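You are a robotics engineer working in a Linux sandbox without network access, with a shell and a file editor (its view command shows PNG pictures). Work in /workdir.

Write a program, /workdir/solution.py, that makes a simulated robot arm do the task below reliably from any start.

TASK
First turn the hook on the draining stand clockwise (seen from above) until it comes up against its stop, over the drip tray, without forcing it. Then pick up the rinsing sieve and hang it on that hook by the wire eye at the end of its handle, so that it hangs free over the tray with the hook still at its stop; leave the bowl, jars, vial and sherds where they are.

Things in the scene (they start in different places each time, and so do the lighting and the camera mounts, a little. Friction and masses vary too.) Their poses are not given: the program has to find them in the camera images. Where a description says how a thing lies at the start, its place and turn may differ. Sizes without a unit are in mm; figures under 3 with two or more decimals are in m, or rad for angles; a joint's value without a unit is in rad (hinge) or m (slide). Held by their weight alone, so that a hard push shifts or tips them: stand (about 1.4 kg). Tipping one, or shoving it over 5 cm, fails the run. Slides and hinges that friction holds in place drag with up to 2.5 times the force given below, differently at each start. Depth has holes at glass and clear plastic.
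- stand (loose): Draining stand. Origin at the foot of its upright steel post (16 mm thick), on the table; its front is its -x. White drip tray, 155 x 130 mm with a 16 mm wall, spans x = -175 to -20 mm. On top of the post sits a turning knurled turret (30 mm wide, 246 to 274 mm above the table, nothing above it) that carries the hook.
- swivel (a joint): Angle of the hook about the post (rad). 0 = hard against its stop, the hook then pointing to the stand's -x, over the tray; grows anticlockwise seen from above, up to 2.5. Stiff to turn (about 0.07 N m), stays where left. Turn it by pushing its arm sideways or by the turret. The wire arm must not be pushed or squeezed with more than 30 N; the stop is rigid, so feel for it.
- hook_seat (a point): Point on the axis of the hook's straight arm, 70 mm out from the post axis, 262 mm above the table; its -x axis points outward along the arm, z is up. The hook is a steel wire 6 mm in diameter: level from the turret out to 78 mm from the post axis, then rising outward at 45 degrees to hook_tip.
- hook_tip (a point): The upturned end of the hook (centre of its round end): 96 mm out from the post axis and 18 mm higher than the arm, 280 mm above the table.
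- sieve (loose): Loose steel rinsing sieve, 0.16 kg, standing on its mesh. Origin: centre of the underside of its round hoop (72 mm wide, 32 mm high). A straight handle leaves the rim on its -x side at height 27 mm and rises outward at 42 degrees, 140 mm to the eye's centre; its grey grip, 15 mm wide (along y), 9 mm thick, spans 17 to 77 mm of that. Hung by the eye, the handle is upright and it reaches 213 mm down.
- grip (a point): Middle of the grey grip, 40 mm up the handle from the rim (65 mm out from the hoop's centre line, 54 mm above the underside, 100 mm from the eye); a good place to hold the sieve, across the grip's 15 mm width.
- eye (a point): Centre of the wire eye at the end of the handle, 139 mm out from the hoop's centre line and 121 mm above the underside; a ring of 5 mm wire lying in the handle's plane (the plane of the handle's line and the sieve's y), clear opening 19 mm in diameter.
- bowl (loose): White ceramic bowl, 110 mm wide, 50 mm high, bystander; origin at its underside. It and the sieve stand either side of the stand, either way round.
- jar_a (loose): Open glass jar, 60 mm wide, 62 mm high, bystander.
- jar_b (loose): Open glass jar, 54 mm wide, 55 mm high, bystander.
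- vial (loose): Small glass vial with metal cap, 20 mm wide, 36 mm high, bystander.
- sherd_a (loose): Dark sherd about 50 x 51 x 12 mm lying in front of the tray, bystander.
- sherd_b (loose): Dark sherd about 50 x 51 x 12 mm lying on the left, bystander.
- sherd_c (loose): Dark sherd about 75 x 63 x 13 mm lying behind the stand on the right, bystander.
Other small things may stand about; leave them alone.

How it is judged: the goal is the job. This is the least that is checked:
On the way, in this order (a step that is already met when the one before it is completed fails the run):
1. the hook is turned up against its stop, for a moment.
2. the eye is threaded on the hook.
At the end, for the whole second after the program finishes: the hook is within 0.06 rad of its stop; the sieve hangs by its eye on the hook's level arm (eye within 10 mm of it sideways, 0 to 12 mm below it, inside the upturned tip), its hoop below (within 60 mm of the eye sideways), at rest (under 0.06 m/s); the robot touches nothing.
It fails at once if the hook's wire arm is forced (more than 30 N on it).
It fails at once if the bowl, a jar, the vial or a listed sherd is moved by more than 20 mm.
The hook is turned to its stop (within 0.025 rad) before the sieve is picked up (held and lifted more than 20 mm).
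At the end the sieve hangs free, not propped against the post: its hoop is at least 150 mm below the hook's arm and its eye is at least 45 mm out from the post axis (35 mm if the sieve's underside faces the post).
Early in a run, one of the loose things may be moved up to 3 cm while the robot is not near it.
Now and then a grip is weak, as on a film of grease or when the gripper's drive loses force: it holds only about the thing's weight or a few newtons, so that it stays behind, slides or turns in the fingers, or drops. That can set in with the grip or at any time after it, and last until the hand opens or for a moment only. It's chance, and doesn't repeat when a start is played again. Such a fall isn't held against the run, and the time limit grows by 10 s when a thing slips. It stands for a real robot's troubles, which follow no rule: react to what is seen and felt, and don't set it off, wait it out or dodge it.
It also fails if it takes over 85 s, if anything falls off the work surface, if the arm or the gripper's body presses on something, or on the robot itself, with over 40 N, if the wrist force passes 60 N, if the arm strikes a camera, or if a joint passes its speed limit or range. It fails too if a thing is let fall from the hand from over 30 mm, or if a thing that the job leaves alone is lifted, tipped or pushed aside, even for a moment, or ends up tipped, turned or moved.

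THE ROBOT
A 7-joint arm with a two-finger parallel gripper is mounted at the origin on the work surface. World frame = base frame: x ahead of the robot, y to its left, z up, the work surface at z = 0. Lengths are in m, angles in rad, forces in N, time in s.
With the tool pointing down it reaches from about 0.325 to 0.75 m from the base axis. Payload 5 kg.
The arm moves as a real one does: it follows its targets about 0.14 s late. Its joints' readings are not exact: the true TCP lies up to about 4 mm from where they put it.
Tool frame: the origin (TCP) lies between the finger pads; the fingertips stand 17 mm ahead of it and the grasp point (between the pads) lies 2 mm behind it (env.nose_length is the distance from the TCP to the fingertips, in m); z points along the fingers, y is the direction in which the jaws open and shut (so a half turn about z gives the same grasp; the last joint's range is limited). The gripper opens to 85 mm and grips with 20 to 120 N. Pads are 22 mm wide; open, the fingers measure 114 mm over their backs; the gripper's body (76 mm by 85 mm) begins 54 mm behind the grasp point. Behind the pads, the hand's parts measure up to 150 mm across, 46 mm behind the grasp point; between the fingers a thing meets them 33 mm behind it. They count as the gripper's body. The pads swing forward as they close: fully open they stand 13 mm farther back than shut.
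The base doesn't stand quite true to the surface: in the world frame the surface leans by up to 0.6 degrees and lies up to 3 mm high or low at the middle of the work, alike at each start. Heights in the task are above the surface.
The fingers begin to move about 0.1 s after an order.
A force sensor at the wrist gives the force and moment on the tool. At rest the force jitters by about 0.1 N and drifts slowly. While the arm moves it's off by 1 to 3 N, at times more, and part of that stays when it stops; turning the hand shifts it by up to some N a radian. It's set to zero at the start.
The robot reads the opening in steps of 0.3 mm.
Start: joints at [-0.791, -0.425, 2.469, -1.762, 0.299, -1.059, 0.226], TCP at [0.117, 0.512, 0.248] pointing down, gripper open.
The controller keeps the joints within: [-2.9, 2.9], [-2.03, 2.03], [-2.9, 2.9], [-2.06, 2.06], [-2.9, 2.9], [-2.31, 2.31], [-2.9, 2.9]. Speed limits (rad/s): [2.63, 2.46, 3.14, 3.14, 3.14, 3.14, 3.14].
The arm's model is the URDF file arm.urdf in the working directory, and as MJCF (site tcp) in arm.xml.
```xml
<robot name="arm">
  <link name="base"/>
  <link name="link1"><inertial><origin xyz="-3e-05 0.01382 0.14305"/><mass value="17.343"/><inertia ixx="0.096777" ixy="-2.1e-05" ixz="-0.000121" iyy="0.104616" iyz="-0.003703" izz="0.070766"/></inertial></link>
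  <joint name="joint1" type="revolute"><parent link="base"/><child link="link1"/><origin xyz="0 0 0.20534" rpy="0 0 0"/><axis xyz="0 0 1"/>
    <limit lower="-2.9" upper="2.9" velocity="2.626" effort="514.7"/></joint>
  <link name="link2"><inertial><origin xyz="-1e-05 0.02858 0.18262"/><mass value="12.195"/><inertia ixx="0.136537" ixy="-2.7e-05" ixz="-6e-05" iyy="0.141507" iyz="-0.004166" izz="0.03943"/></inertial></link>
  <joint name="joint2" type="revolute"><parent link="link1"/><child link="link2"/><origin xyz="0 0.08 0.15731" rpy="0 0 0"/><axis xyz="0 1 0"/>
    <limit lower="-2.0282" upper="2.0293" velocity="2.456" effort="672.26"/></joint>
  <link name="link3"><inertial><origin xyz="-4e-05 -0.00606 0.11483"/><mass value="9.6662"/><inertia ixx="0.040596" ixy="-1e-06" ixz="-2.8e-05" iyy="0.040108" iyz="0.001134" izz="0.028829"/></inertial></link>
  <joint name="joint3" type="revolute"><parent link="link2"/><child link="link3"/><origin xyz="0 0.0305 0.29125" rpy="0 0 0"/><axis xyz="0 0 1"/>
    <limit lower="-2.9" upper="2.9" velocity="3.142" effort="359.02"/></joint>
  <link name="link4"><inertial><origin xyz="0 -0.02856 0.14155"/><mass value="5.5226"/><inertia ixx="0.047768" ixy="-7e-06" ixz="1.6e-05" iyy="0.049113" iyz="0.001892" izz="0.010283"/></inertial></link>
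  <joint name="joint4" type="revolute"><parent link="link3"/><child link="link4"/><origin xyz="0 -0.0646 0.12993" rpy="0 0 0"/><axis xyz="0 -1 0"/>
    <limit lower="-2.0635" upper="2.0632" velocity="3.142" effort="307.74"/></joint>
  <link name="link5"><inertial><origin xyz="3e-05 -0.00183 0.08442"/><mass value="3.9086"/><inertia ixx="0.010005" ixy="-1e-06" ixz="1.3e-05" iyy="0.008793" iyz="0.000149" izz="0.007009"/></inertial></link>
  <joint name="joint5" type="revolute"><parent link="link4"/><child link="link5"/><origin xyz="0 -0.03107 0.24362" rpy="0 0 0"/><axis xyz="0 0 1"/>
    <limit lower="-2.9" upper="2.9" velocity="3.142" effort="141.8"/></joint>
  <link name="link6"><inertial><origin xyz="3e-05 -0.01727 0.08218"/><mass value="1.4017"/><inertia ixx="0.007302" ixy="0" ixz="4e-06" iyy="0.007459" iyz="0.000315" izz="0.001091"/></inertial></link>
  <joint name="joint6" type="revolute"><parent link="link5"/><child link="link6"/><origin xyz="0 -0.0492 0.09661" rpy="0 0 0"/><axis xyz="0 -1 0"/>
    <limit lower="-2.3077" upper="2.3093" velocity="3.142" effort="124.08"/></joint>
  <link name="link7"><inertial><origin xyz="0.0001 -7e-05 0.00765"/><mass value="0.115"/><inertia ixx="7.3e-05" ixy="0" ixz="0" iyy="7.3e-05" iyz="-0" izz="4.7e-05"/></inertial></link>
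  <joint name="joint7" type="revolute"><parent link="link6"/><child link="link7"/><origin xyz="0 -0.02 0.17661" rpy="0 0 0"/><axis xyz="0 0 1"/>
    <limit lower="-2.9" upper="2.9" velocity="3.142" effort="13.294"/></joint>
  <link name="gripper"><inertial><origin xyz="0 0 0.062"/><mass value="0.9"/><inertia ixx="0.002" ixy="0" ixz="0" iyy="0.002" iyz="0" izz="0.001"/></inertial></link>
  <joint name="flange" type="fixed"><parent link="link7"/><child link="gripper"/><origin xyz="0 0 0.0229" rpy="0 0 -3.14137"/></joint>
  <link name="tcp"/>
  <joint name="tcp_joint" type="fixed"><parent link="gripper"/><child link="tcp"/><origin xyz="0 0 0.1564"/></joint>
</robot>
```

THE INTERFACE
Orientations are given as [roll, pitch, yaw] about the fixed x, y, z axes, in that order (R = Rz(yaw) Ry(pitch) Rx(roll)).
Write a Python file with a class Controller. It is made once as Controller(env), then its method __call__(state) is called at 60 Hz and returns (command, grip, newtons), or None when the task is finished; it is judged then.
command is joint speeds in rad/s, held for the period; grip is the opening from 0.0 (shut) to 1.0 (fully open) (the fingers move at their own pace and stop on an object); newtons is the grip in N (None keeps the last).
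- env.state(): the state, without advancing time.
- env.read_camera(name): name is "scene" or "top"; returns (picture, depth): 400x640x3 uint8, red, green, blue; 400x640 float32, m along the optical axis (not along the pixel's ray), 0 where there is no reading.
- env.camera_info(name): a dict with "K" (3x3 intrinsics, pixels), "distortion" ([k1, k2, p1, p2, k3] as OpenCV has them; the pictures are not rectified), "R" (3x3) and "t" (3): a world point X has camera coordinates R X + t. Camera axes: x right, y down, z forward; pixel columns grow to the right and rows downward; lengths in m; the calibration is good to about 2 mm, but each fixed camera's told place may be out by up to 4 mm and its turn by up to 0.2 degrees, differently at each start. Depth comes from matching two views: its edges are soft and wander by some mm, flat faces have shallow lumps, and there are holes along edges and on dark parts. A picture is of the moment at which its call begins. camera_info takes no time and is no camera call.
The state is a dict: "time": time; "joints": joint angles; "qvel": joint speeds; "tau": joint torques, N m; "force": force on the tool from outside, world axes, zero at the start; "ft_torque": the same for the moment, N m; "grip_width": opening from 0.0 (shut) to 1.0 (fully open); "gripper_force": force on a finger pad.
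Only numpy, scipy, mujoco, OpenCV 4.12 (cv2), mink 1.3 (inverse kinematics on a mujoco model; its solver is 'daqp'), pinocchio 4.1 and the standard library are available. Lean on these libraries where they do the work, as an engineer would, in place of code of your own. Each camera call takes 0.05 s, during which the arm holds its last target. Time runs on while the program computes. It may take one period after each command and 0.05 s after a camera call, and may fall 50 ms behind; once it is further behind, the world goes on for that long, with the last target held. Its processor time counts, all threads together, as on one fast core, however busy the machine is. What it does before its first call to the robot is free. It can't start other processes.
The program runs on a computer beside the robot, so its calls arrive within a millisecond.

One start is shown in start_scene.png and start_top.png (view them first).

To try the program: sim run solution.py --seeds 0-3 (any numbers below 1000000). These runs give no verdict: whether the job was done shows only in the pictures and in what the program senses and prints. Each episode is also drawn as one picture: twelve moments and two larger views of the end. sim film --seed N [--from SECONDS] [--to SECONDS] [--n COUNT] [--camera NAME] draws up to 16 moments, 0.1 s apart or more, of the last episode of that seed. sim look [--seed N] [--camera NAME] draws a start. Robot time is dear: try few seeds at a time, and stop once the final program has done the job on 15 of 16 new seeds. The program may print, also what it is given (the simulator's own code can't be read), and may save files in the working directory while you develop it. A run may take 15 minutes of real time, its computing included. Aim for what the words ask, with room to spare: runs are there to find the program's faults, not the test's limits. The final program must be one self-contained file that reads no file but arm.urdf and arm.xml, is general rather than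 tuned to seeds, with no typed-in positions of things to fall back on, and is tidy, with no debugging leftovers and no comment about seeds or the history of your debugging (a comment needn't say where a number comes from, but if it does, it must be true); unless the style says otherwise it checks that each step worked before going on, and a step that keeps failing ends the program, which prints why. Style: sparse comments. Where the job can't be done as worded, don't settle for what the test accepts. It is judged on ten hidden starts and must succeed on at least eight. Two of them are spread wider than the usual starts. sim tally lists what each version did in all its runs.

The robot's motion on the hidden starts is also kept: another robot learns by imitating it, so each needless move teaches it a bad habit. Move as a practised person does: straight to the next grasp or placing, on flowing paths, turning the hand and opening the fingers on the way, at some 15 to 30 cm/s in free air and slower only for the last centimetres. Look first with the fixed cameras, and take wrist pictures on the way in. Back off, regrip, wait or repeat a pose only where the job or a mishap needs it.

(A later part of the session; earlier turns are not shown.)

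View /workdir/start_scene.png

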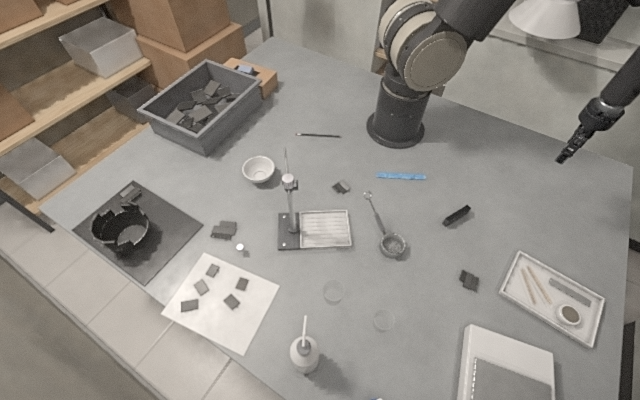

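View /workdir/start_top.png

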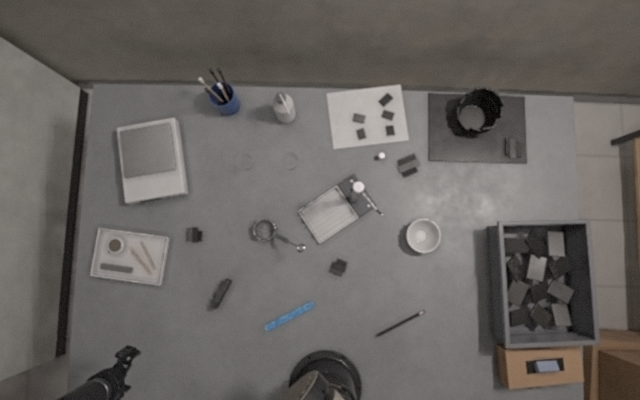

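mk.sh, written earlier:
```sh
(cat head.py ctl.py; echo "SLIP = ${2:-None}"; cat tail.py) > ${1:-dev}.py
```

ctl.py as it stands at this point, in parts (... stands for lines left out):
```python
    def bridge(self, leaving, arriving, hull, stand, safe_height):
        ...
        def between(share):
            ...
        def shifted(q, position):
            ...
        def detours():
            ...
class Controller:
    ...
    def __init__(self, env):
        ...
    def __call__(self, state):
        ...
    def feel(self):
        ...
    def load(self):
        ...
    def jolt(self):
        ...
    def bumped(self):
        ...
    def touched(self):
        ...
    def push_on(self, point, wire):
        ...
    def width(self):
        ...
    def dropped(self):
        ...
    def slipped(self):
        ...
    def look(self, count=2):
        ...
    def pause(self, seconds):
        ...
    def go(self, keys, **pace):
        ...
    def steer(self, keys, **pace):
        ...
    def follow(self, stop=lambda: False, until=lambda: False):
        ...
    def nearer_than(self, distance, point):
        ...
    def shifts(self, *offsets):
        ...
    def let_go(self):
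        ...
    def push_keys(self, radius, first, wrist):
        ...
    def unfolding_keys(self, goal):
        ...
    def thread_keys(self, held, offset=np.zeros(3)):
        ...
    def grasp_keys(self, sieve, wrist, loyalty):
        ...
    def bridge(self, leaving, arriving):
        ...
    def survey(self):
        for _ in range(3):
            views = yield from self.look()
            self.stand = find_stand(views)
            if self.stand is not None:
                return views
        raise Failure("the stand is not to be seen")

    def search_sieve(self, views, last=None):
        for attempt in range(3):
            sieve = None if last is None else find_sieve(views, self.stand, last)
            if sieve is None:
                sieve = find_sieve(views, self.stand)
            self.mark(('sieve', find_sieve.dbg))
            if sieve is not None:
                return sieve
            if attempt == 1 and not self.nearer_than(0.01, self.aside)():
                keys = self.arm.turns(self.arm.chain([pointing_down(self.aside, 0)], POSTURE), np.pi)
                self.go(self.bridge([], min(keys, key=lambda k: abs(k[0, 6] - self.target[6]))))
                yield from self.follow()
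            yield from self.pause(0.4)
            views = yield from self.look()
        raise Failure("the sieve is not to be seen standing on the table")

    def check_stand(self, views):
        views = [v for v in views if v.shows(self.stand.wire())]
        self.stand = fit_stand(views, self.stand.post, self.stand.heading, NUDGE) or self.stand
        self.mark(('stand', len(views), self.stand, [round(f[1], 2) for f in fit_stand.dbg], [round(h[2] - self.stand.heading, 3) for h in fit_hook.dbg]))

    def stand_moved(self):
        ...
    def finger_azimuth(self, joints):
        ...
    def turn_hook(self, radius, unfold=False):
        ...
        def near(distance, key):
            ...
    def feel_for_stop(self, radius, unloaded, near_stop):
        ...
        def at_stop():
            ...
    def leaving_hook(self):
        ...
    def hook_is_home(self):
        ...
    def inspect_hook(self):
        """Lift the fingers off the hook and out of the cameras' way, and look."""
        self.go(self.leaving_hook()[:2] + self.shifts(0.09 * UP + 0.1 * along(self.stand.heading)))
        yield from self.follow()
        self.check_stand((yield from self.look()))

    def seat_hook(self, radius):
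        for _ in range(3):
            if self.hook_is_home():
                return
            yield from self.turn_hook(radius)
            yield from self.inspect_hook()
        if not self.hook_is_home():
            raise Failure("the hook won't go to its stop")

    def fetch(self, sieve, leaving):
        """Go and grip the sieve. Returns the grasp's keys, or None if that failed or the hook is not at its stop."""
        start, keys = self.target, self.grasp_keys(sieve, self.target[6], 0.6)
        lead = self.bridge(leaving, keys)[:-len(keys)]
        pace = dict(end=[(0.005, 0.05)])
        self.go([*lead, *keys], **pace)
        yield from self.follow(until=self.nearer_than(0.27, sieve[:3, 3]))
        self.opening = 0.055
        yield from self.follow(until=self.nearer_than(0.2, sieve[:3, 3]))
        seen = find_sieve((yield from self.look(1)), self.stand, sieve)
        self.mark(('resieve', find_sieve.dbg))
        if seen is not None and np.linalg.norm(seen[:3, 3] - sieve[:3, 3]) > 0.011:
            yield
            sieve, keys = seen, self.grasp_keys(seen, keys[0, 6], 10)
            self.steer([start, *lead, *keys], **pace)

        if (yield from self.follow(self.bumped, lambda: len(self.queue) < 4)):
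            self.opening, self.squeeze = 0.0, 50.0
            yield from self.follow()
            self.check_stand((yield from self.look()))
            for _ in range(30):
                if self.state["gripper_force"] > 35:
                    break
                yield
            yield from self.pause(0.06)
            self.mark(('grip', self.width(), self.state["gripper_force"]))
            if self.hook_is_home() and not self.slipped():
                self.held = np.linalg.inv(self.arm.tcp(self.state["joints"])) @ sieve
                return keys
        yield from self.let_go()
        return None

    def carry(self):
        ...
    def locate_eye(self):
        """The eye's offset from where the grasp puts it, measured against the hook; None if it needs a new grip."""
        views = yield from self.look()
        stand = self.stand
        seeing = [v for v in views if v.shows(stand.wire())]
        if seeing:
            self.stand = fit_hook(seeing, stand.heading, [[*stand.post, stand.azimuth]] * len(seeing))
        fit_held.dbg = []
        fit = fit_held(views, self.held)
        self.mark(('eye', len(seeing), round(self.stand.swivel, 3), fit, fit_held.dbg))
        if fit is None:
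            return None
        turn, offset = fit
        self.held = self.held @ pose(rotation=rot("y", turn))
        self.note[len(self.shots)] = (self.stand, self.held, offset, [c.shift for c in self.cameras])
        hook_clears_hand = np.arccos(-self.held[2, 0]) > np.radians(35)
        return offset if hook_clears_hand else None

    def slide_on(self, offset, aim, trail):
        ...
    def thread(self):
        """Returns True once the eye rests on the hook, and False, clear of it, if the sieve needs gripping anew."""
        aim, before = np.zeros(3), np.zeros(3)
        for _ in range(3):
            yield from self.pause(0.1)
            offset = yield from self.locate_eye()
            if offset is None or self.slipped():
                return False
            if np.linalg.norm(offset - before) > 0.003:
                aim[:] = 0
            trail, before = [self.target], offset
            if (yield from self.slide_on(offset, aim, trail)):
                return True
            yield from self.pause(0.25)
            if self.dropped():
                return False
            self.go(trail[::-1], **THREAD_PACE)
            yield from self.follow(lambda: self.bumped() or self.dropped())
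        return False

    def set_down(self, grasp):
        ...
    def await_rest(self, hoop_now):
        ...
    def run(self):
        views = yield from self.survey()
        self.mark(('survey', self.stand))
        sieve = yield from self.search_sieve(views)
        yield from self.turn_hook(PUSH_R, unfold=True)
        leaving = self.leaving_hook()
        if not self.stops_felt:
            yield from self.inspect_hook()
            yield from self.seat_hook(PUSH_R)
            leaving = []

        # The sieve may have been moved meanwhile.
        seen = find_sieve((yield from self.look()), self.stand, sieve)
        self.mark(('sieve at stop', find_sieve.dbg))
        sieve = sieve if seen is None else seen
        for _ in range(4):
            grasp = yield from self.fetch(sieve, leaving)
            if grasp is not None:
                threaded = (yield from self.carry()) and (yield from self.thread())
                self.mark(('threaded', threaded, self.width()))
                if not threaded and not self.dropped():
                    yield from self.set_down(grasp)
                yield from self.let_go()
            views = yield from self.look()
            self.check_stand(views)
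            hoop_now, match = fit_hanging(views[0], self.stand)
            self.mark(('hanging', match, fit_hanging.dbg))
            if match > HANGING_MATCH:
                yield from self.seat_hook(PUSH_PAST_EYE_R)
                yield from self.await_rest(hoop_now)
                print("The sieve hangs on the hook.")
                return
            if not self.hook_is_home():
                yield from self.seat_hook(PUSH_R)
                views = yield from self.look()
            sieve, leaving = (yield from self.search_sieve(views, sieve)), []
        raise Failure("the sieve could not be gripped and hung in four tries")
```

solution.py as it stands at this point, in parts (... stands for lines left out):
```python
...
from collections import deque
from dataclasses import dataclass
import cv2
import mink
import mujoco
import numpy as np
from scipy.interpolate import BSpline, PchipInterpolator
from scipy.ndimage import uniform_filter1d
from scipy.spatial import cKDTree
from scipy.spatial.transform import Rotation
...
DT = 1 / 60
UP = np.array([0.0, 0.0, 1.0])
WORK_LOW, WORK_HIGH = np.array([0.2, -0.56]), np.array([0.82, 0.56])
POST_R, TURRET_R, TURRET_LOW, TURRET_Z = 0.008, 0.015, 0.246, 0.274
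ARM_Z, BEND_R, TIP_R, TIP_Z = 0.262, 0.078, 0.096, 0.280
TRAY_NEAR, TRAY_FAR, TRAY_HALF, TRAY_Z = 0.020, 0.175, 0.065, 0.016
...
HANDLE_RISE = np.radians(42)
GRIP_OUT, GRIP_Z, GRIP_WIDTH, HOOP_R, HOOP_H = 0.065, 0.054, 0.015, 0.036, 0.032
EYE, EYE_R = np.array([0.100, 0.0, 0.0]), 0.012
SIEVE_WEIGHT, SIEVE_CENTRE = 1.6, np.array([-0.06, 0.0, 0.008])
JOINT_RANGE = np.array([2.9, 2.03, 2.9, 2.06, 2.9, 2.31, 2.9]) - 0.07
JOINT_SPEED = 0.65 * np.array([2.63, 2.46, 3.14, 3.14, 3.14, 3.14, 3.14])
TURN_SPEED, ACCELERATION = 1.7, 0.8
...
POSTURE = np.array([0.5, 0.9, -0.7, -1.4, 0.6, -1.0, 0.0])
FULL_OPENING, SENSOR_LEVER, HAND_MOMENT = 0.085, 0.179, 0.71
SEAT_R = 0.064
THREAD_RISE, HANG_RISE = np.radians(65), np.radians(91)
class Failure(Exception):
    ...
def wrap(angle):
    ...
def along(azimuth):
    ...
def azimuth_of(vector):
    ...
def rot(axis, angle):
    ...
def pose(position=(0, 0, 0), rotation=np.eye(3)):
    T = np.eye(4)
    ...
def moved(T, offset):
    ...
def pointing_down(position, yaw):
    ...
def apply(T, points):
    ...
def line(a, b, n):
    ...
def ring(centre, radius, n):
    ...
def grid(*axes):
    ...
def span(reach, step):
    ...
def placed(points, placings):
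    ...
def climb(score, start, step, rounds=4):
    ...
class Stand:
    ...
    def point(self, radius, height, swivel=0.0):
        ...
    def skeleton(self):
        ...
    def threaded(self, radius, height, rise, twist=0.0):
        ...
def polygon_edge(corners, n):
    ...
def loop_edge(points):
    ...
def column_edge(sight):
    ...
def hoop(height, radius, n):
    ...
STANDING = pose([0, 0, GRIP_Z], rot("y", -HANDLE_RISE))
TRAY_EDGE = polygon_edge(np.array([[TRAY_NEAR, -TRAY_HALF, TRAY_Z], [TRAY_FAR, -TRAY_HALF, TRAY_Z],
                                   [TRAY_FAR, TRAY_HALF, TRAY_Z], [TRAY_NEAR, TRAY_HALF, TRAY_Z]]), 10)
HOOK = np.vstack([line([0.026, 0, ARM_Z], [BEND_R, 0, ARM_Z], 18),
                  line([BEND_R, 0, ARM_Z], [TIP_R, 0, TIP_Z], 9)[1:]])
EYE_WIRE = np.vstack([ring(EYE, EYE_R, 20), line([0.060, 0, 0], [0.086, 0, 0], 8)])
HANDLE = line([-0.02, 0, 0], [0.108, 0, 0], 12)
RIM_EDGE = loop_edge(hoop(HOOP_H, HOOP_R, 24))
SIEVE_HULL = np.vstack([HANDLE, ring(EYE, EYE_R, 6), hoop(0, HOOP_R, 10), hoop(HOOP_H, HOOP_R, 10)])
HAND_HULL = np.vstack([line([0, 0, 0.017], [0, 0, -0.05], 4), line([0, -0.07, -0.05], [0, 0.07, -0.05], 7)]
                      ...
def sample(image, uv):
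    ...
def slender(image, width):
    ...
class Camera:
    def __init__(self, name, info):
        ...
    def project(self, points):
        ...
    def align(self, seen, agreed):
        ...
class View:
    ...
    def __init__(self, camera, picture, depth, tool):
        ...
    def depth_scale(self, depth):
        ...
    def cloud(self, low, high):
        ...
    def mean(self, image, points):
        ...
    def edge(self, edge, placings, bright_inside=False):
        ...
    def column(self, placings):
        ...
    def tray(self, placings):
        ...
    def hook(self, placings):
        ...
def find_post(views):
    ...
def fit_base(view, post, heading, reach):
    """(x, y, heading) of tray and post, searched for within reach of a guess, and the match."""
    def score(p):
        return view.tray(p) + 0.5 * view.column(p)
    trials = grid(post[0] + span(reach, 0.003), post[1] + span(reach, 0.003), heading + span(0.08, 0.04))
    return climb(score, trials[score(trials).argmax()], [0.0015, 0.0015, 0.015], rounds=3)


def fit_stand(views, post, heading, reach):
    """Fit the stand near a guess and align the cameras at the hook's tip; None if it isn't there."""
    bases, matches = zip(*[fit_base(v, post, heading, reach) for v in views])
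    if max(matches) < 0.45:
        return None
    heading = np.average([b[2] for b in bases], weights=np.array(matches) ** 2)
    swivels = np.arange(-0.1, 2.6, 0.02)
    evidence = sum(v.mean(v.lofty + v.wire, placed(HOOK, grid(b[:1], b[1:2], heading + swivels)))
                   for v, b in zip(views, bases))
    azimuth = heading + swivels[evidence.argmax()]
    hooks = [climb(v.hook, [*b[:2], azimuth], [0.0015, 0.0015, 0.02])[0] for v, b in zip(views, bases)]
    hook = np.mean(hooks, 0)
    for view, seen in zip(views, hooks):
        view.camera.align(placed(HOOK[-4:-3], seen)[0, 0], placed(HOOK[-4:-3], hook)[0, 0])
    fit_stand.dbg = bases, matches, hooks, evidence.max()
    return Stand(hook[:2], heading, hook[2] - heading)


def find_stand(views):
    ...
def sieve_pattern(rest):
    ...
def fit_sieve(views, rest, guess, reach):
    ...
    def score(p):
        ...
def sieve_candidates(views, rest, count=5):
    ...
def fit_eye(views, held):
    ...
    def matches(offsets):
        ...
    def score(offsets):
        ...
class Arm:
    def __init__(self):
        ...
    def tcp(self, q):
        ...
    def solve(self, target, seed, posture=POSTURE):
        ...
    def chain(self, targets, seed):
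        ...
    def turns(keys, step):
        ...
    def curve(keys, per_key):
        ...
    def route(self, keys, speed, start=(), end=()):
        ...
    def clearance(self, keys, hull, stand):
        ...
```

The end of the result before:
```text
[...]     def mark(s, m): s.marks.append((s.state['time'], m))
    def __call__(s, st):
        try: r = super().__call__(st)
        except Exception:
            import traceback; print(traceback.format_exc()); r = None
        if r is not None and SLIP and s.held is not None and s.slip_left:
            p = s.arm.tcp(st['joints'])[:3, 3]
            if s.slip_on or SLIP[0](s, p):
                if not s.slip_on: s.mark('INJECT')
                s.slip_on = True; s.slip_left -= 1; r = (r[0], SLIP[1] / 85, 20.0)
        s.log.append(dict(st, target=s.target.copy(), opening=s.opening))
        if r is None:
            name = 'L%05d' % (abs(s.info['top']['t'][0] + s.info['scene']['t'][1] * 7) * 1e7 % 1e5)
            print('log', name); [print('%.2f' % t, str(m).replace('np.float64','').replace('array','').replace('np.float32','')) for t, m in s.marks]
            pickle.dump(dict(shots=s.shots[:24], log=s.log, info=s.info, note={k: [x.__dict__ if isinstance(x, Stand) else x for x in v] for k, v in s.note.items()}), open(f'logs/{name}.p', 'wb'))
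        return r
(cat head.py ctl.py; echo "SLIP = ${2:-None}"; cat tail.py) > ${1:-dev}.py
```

```bash
cd /workdir && python - <<'E'
h=open('head.py').read()
h=h.replace("STAND_MATCH, SIEVE_MATCH, EYE_MATCH, HOOP_MATCH, HANGING_MATCH = 0.6, 1.55, 0.35, 0.33, 1.4","STAND_MATCH, SIEVE_MATCH, EYE_MATCH, HANGING_MATCH = 0.6, 1.55, 0.4, 1.4")
h=h.replace(" and not fit_held.all:",":")
h=h.replace('''def fit_hook(views, heading, guesses):
    """The stand, from a guess of (x, y, azimuth) per camera; aligns the cameras at the hook's tip."""
    hooks = [climb(v.hook, guess, [0.0015, 0.0015, 0.02])[0] for v, guess in zip(views, guesses)]
    hook = np.mean(hooks, 0)
    for view, seen in zip(views, hooks):
        view.camera.align(placed(HOOK[-4:-3], seen)[0, 0], placed(HOOK[-4:-3], hook)[0, 0])
    fit_hook.dbg = hooks
''','''def fit_hook(views, heading, guesses, expected):
    """The stand, from a guess of (x, y, azimuth) per camera; aligns the cameras at the hook's tip.

    If they are at odds, the one nearer the expected azimuth is believed."""
    hooks = np.array([climb(v.hook, guess, [0.0015, 0.0015, 0.02])[0] for v, guess in zip(views, guesses)])
    fit_hook.dbg = hooks
    if np.ptp(hooks[:, 2]) > 0.07:
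        hook = hooks[np.abs(hooks[:, 2] - expected).argmin()]
    else:
        hook = hooks.mean(0)
        for view, seen in zip(views, hooks):
            view.camera.align(placed(HOOK[-4:-3], seen)[0, 0], placed(HOOK[-4:-3], hook)[0, 0])
''')
h=h.replace('''def fit_stand(views, post, heading, reach):''','''def fit_stand(views, post, heading, reach, swivel=None):''')
h=h.replace('''    return fit_hook(views, heading, [[*b[:2], azimuths[evidence.argmax()]] for b in bases])''','''    azimuth = azimuths[evidence.argmax()]
    return fit_hook(views, heading, [[*b[:2], azimuth] for b in bases], azimuth if swivel is None else heading + swivel)''')
open('head.py','w').write(h)
c=open('ctl.py').read()
c=c.replace("fit_stand(views, self.stand.post, self.stand.heading, NUDGE) or","fit_stand(views, self.stand.post, self.stand.heading, NUDGE, self.stand.swivel) or")
c=c.replace("[[*stand.post, stand.azimuth]] * len(seeing))","[[*stand.post, stand.azimuth]] * len(seeing), stand.azimuth)")
c=c.replace('''    def fetch(self, sieve, leaving):
        """Go and grip the sieve. Returns the grasp's keys, or None if that failed or the hook is not at its stop."""''','''    def fetch(self, sieve, leaving):
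        """Go and grip the sieve. Returns the grasp's keys, or None if that failed.

        If the hand comes straight from the hook, by the keys leaving, the hook is checked as the fingers close."""''')
c=c.replace('''            self.check_stand((yield from self.look()))
            for _ in range(30):''','''            if leaving:
                self.check_stand((yield from self.look()))
            for _ in range(30):''')
c=c.replace('''            yield from self.pause(0.1)
            offset = yield from self.locate_eye()
            if offset is None or self.slipped():''','''            yield from self.pause(0.1)
            offset = None if self.slipped() else (yield from self.locate_eye())
            if offset is None or self.slipped():''')
c=c.replace("return offset if hook_clears_hand else None","return offset if hook_clears_hand and np.linalg.norm(offset) < 0.016 else None")
open('ctl.py','w').write(c)
E
sh mk.sh; sh mk.sh d3 "(lambda s,p: p[2]>0.19 and len(s.queue)<25, 30, 15)"; sh mk.sh d5 "(lambda s,p: p[2]>0.15, 15.6, 5)"; sim run d3.py --seeds 13; sim run d5.py --seeds 15
```

```text
seed 13: ran (25.22 s, 0.53 s of it while the program computed)
  peaks (forces smoothed over 0.04 s; joint_speed as a share of its limit): {'wrist_N': 13.14, 'joint_speed': 0.41}
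  printed:
    The sieve hangs on the hook.
    log L22033
    0.20 ('survey', Stand(post=([ 0.6901, -0.0199]), heading=(1.9404022720492027), swivel=(0.9975000000000003)))
    0.20 ('sieve', [(([ 0.5315, -0.271 ,  1.1584]), (1.78)), (([0.5085, 0.29  , 0.1509]), (0.9)), (([0.524 , 0.214 , 0.0584]), (0.93)), (([ 0.625 ,  0.489 , -0.2466]), (1.24))])
    3.48 ('relook', ([ 0.0135, -0.0191]), (0.011249999999999982), (0.908140207219208))
    5.10 ('relook', ([0., 0.]), (0.0), (0.907912165058276))
    6.12 [1.6455 1.7994 1.5813 1.3918 2.8428]
    6.12 ('felt', np.True_, (0.01197827600505176))
    6.27 ('sieve at stop', [(([ 0.529 , -0.269 ,  1.0909]), (1.73))])
    8.08 ('resieve', [(False, 0)])
    9.57 ('stand', 2, Stand(post=([ 0.7033, -0.0405]), heading=(1.9404057198539786), swivel=(-0.012499999999999956)), [(0.89), (0.77)], [(0.0), (-0.025)])
    9.85 ('grip', 0.014010070257611243, 49.203874468803406)
    13.07 INJECT
    13.23 ('threaded', False, 0.022233372365339576)
    15.05 ('stand', 2, Stand(post=([ 0.7022, -0.0397]), heading=(1.9441557198539787), swivel=(-0.0012499999999999734)), [(0.96), (0.79)], [(0.018), (-0.02)])
    15.05 ('hanging', (0.8656420181446551), ([ 0.058, -0.09 ,  0.012, -0.69 ]))
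    15.05 ('sieve', [(([ 0.6695,  0.1105, -1.0541]), (1.99)), (([0.537 , 0.2135, 0.0809]), (1.13)), (([ 0.679 ,  0.081 , -1.1166]), (1.13)), (False, 0)])
    15.92 ('resieve', [(([ 0.6685,  0.1095, -1.0691]), (2.31))])
    17.40 ('grip', 0.014314637002341922, 47.16856579296291)
    19.27 ('eye', 2, (-0.01), ((-0.01), ([ 0.001 ,  0.0052, -0.0028])), [(0, (-0.01), ([ 0.0007,  0.006 , -0.0024]), ([0.4824, 0.4909], dtype=float32), (0.76))])
    22.10 ('touch', True, ([ 0.0639,  0.0002, -0.0074]), [([0.1569, 0.1441, 3.296 ]), ([-0.489 , -0.1817, -0.0092])])
    22.10 ('push', ([0.    , 0.014 , 0.9999]))
    22.10 ('threaded', True, 0.014010070257611243)
    23.37 ('stand', 2, Stand(post=([ 0.703 , -0.0401]), heading=(1.9509521595903456), swivel=(0.02499999999999991)), [(0.9), (0.74)], [(-0.01), (0.06)])
    23.37 ('hanging', (2.0965565282971097), ([0.0625, 0.012 , 0.    , 0.11  ]))
    23.57 ('swing', ([0.0625, 0.012 , 0.004 , 0.08  ]))
    23.73 ('swing', ([0.0625, 0.012 , 0.004 , 0.08  ]))
    23.88 ('swing', ([0.0625, 0.016 , 0.008 , 0.14  ]))
seed 13 drawn, picture: /workdir/pics/film_38_13.png
1 run
seed 15: ran (24.3 s, 0.55 s of it while the program computed)
  peaks (forces smoothed over 0.04 s; joint_speed as a share of its limit): {'wrist_N': 9.96, 'joint_speed': 0.39}
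  printed:
    The sieve hangs on the hook.
    log L03043
    0.20 ('survey', Stand(post=([ 0.6371, -0.0723]), heading=(1.8139920252102983), swivel=(1.6000000000000003)))
    0.20 ('sieve', [(([ 0.4125, -0.319 , -2.0941]), (1.93)), (([ 0.345 , -0.421 ,  0.9234]), (1.11)), (([ 0.421 , -0.301 , -2.0866]), (1.47)), (([ 0.402 , -0.339 , -2.0691]), (1.35))])
    3.64 ('relook', ([0.    , 0.0004]), (0.007500000000000062), (0.9417332237822011))
    5.42 ('relook', ([ 0.0004, -0.0004]), (0.00749999999999984), (0.9412080164748253))
    6.42 [1.5134 1.5874 1.514  1.4811 2.6948]
    6.42 ('felt', np.True_, (0.012283238232741895))
    6.58 ('sieve at stop', [(([ 0.4   , -0.3425, -2.1016]), (2.02))])
    8.53 ('resieve', [(([ 0.406 , -0.3405, -2.1466]), (1.71))])
    10.01 ('stand', 2, Stand(post=([ 0.6371, -0.0724]), heading=(1.8177590929505545), swivel=(0.014999999999999902)), [(0.93), (0.92)], [(0.027), (0.002)])
    10.29 ('grip', 0.013705503512880563, 50.11416971683502)
    11.01 INJECT
    11.26 ('threaded', False, 0.0073096018735362995)
    12.76 ('stand', 2, Stand(post=([ 0.6368, -0.0727]), heading=(1.8158198480690733), swivel=(0.010000000000000009)), [(0.93), (0.97)], [(0.015), (0.005)])
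    12.76 ('hanging', (0.8027342377198963), ([ 0.056, -0.078,  0.056, -0.43 ]))
    12.76 ('sieve', [(([ 0.3865, -0.3335, -2.2066]), (2.15))])
    13.40 ('resieve', [(([ 0.3865, -0.333 , -2.2141]), (2.22))])
    14.90 ('grip', 0.013705503512880563, 50.045512318611145)
    18.23 ('eye', 2, (0.015), ((0.0), ([ 0.0037, -0.006 ,  0.0004])), [(0, (0.0), ([ 0.0037, -0.006 ,  0.0003]), ([0.5927, 0.5711], dtype=float32), (1.16))])
    21.12 ('touch', True, ([ 0.064 , -0.0002, -0.0086]), [([-0.2875, -0.0298,  2.1918]), ([-0.3603, -0.0935, -0.0195])])
    21.12 ('push', ([-0.    ,  0.0535,  0.9986]))
    21.12 ('threaded', True, 0.013705503512880563)
    22.42 ('stand', 2, Stand(post=([ 0.6373, -0.072 ]), heading=(1.8192897077514485), swivel=(0.03874999999999984)), [(0.88), (0.92)], [(0.032), (0.045)])
    22.42 ('hanging', (2.2228941533808797), ([0.063, 0.004, 0.016, 0.03 ]))
    22.62 ('swing', ([ 0.0635, -0.004 ,  0.016 ,  0.03  ]))
    22.77 ('swing', ([0.0635, 0.    , 0.016 , 0.03  ]))
    22.93 ('swing', ([0.063, 0.004, 0.016, 0.03 ]))
seed 15 drawn, picture: /workdir/pics/film_39_15.png
1 run
```

```bash
cd /workdir && sh mk.sh d5 "(lambda s,p: p[2]>0.15, 14.6, 4)"; sh mk.sh d6; cat >> d6.py <<'E'
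_le = Controller.locate_eye
def le(s):
    r = yield from _le(s)
    s.n = getattr(s, 'n', 0) + 1
    return None if s.n == 1 else r
Controller.locate_eye = le
E
sim run d5.py --seeds 16; sim run d6.py --seeds 17
```

View /workdir/pics/film_39_15.png

```text
seed 16: ran (19.12 s, 0.33 s of it while the program computed)
  peaks (forces smoothed over 0.04 s; joint_speed as a share of its limit): {'wrist_N': 11.66, 'joint_speed': 0.49}
  printed:
    The sieve hangs on the hook.
    log L17459
    0.21 ('survey', Stand(post=([ 0.5787, -0.1086]), heading=(2.0039885595352898), swivel=(1.6400000000000006)))
    0.21 ('sieve', [(([0.59  , 0.284 , 1.4659]), (1.89)), (False, 0), (False, 0), (([ 0.5405, -0.2015,  1.3209]), (1.26))])
    3.67 ('relook', ([ 0.0026, -0.0019]), (0.026250000000000107), (0.8617678852764363))
    5.47 ('relook', ([ 0.0004, -0.0026]), (0.015000000000000124), (0.9053985641286246))
    6.48 [1.7221 1.7583 1.6589 1.7066 2.7666]
    6.48 ('felt', np.True_, (0.012126238541487448))
    6.63 ('sieve at stop', [(([0.59  , 0.3125, 1.4659]), (2.02))])
    8.47 ('resieve', [(([0.5905, 0.313 , 1.4659]), (2.19))])
    9.93 ('stand', 2, Stand(post=([ 0.5794, -0.1084]), heading=(2.0013277746949), swivel=(-0.0024999999999999467)), [(0.9), (0.97)], [(0.005), (-0.01)])
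    10.20 ('grip', 0.014010070257611243, 47.68345014929764)
    10.93 INJECT
    13.18 ('eye', 2, (-0.009), ((0.0), ([0.0027, 0.003 , 0.0004])), [(0, (0.0), ([0.0027, 0.0031, 0.0003]), ([0.6788, 0.6399], dtype=float32), (1.25))])
    15.97 ('touch', True, ([ 0.0641, -0.0006, -0.0063]), [([0.2868, 0.1589, 3.4695]), ([-0.4662, -0.2072,  0.0344])])
    15.97 ('push', ([-0.    , -0.0637,  0.998 ]))
    15.97 ('threaded', True, 0.014010070257611243)
    17.27 ('stand', 2, Stand(post=([ 0.5793, -0.1092]), heading=(2.005539808986634), swivel=(-0.011249999999999982)), [(0.89), (0.79)], [(-0.01), (-0.012)])
    17.27 ('hanging', (2.3094423752647684), ([ 0.0645,  0.012 , -0.008 ,  0.    ]))
    17.47 ('swing', ([ 0.063,  0.004, -0.016,  0.12 ]))
    17.62 ('swing', ([ 0.063,  0.004, -0.008,  0.08 ]))
    17.77 ('swing', ([ 0.063,  0.008, -0.004,  0.08 ]))
seed 16 drawn, picture: /workdir/pics/film_40_16.png
1 run
seed 17: ran (28.73 s, 0.53 s of it while the program computed)
  peaks (forces smoothed over 0.04 s; joint_speed as a share of its limit): {'wrist_N': 23.9, 'joint_speed': 0.38}
  printed:
    The sieve hangs on the hook.
    log L08257
    0.20 ('survey', Stand(post=([ 0.6816, -0.0865]), heading=(2.0121573464101887), swivel=(1.1912500000000001)))
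    0.20 ('sieve', [(([ 0.51  ,  0.291 , -0.2716]), (2.15)), (([ 0.487 ,  0.294 , -0.2241]), (1.45)), (([ 0.503 , -0.384 ,  0.7109]), (0.96)), (([ 0.525 ,  0.2855, -0.1966]), (1.47))])
    3.69 ('relook', ([0.015 , 0.0154]), (0.018749999999999822), (0.73505976597404))
    5.44 ('relook', ([0., 0.]), (0.0), (0.7567583835682349))
    6.44 [1.4941 1.4365 1.2465 1.1962 2.4489]
    6.44 ('felt', np.True_, (0.011913310364951824))
    6.59 ('sieve at stop', [(([ 0.51  ,  0.2905, -0.2791]), (2.02))])
    8.34 ('resieve', [(([ 0.5085,  0.29  , -0.2866]), (2.46))])
    9.79 ('stand', 2, Stand(post=([ 0.6966, -0.0712]), heading=(2.000444855592588), swivel=(0.011249999999999982)), [(0.84), (0.77)], [(0.027), (-0.005)])
    10.07 ('grip', 0.014010070257611243, 48.33188831806183)
    12.34 ('eye', 2, (0.014), ((0.0), ([ 0.001 ,  0.0063, -0.0001])), [(0, (0.0), ([ 0.0009,  0.0064, -0.0001]), ([0.6902, 0.539 ], dtype=float32), (1.25))])
    12.34 ('threaded', False, 0.014010070257611243)
    18.77 ('stand', 2, Stand(post=([ 0.696 , -0.0716]), heading=(2.0041948555925875), swivel=(0.011249999999999982)), [(0.79), (0.76)], [(0.023), (0.0)])
    18.77 ('hanging', (0.7659059031499595), ([ 0.061, -0.114,  0.084, -0.66 ]))
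    18.77 ('sieve', [(([ 0.5105,  0.2955, -0.2941]), (2.06))])
    18.97 ('resieve', [(([ 0.5095,  0.295 , -0.2716]), (2.15))])
    20.58 ('grip', 0.014314637002341922, 47.50467090180791)
    22.87 ('eye', 2, (0.011), ((0.0), ([0.001 , 0.006 , 0.0018])), [(0, (0.0), ([0.001 , 0.006 , 0.0018]), ([0.6606, 0.5561], dtype=float32), (1.21))])
    25.57 ('touch', True, ([ 0.0639, -0.0004, -0.0039]), [([0.117 , 0.3634, 2.8455]), ([-0.3517, -0.1583,  0.0232])])
    25.57 ('push', ([-0.    , -0.055 ,  0.9985]))
    25.57 ('threaded', True, 0.014010070257611243)
    26.87 ('stand', 2, Stand(post=([ 0.6974, -0.0712]), heading=(2.004779851420432), swivel=(0.03374999999999995)), [(0.8), (0.76)], [(0.015), (0.052)])
    26.87 ('hanging', (2.208752823265932), ([ 0.0625,  0.018 ,  0.004 , -0.03  ]))
    27.07 ('swing', ([ 0.0625,  0.012 , -0.008 ,  0.    ]))
    27.22 ('swing', ([ 0.063, -0.012, -0.014,  0.09 ]))
    27.37 ('swing', ([ 0.063, -0.012, -0.014,  0.09 ]))
seed 17 drawn, picture: /workdir/pics/film_41_17.png
1 run
```

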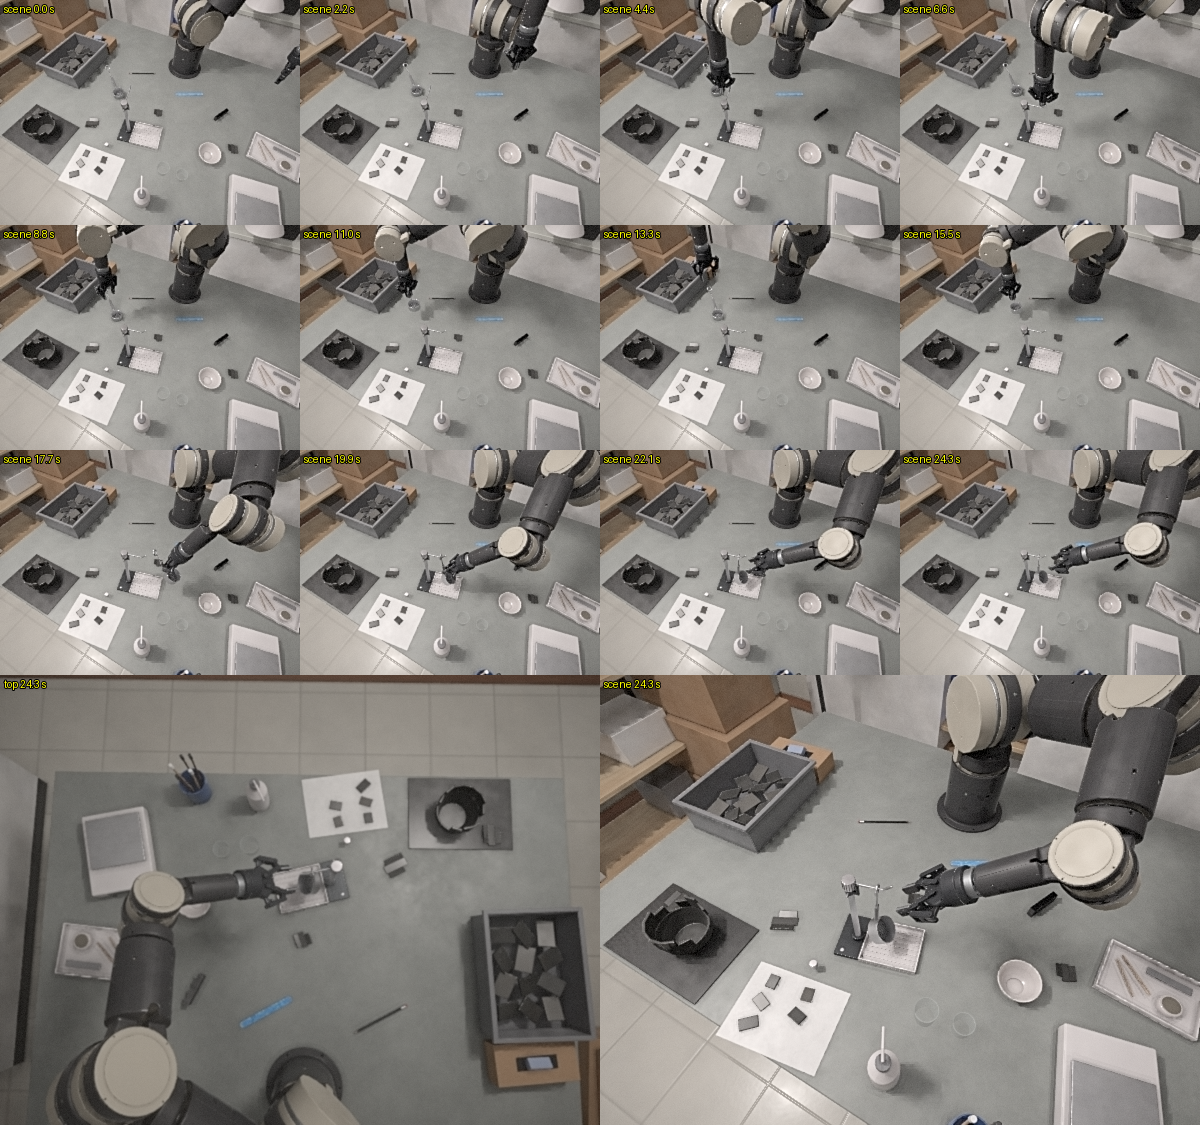

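```bash
cd /workdir && python - <<'E'
c=open('ctl.py').read()
c=c.replace('''            views = yield from self.look()
            self.check_stand(views)
            hoop_now, match = fit_hanging(views[0], self.stand)
''','''            # From above, a hanging sieve is easily mistaken for the hook.
            views = yield from self.look(1)
            self.check_stand(views)
            hoop_now, match = fit_hanging(views[0], self.stand)
''')
c=c.replace('''                return
            if not self.hook_is_home():
                yield from self.seat_hook(PUSH_R)
''','''                return
            views = yield from self.look()
            self.check_stand(views)
            if not self.hook_is_home():
                yield from self.seat_hook(PUSH_R)
''')
open('ctl.py','w').write(c)
E
sh mk.sh d6; cat >> d6.py <<'E'
_sh = Controller.seat_hook
def sh(s, r):
    if r == PUSH_PAST_EYE_R: s.stand.swivel = 0.06
    yield from _sh(s, r)
Controller.seat_hook = sh
E
sim run d6.py --seeds 18
```

```text
seed 18: ran (23.14 s, 0.19 s of it while the program computed)
  peaks (forces smoothed over 0.04 s; joint_speed as a share of its limit): {'wrist_N': 6.58, 'joint_speed': 0.47}
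  printed:
    The sieve hangs on the hook.
    log L85901
    0.20 ('survey', Stand(post=([ 0.5363, -0.1058]), heading=(1.8358206751376376), swivel=(2.0825000000000005)))
    0.20 ('sieve', [(([0.509 , 0.3165, 0.2659]), (1.9)), (([ 0.5495, -0.31  ,  0.6509]), (1.0)), (([0.487 , 0.3095, 0.1959]), (1.37)), (([0.525 , 0.323 , 0.3209]), (1.27))])
    3.64 ('relook', ([ 0.0154, -0.0023]), (-2.220446049250313e-16), (0.8528395188062883))
    6.06 ('relook', ([0.0004, 0.0008]), (0.007500000000000062), (0.8702069674392005))
    7.01 [1.4311 1.403  1.4117 1.3829 1.9968]
    7.01 ('felt', np.True_, (0.013450428074738122))
    7.16 ('sieve at stop', [(([0.5075, 0.3155, 0.2884]), (2.08))])
    8.94 ('resieve', [(([0.507 , 0.3145, 0.2734]), (2.28))])
    10.39 ('stand', 2, Stand(post=([ 0.5535, -0.1078]), heading=(1.8389005449835893), swivel=(0.020000000000000018)), [(0.88), (1.06)], [(0.045), (-0.005)])
    10.68 ('grip', 0.014010070257611243, 49.134167432785034)
    13.14 ('eye', 2, (0.02), ((-0.03), ([ 0.0011,  0.0047, -0.0052])), [(0, (-0.03), ([ 0.0003,  0.0073, -0.004 ]), ([0.5362, 0.6399], dtype=float32), (1.07))])
    16.04 ('touch', True, ([ 0.0639, -0.0003, -0.008 ]), [([-0.0231, -0.0025,  2.6524]), ([-0.3077, -0.0869,  0.015 ])])
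    16.04 ('push', ([-0.    , -0.0399,  0.9992]))
    16.04 ('threaded', True, 0.014010070257611243)
    17.27 ('stand', 1, Stand(post=([ 0.5562, -0.107 ]), heading=(1.8501505449835893), swivel=0.06), [(0.78)], [(0.02)])
    17.27 ('hanging', (2.0595380499483236), ([ 0.063,  0.   ,  0.006, -0.12 ]))
    17.34 ('relook', ([ 0.    , -0.0004]), (-0.00374999999999992), (0.7904299628588811))
    20.16 [-0.0686 -0.031   0.0528  0.4568  3.6806]
    20.16 ('felt', np.True_, (0.016343252580502503))
    21.39 ('stand', 2, Stand(post=([ 0.5537, -0.1077]), heading=(1.8478364880472185), swivel=(0.018750000000000044)), [(0.78), (0.99)], [(0.037), (0.0)])
    21.54 ('swing', ([ 0.064, -0.008,  0.004,  0.11 ]))
    21.69 ('swing', ([0.0635, 0.008 , 0.012 , 0.06  ]))
    21.84 ('swing', ([0.0635, 0.004 , 0.008 , 0.09  ]))
seed 18 drawn, picture: /workdir/pics/film_42_18.png
1 run
```

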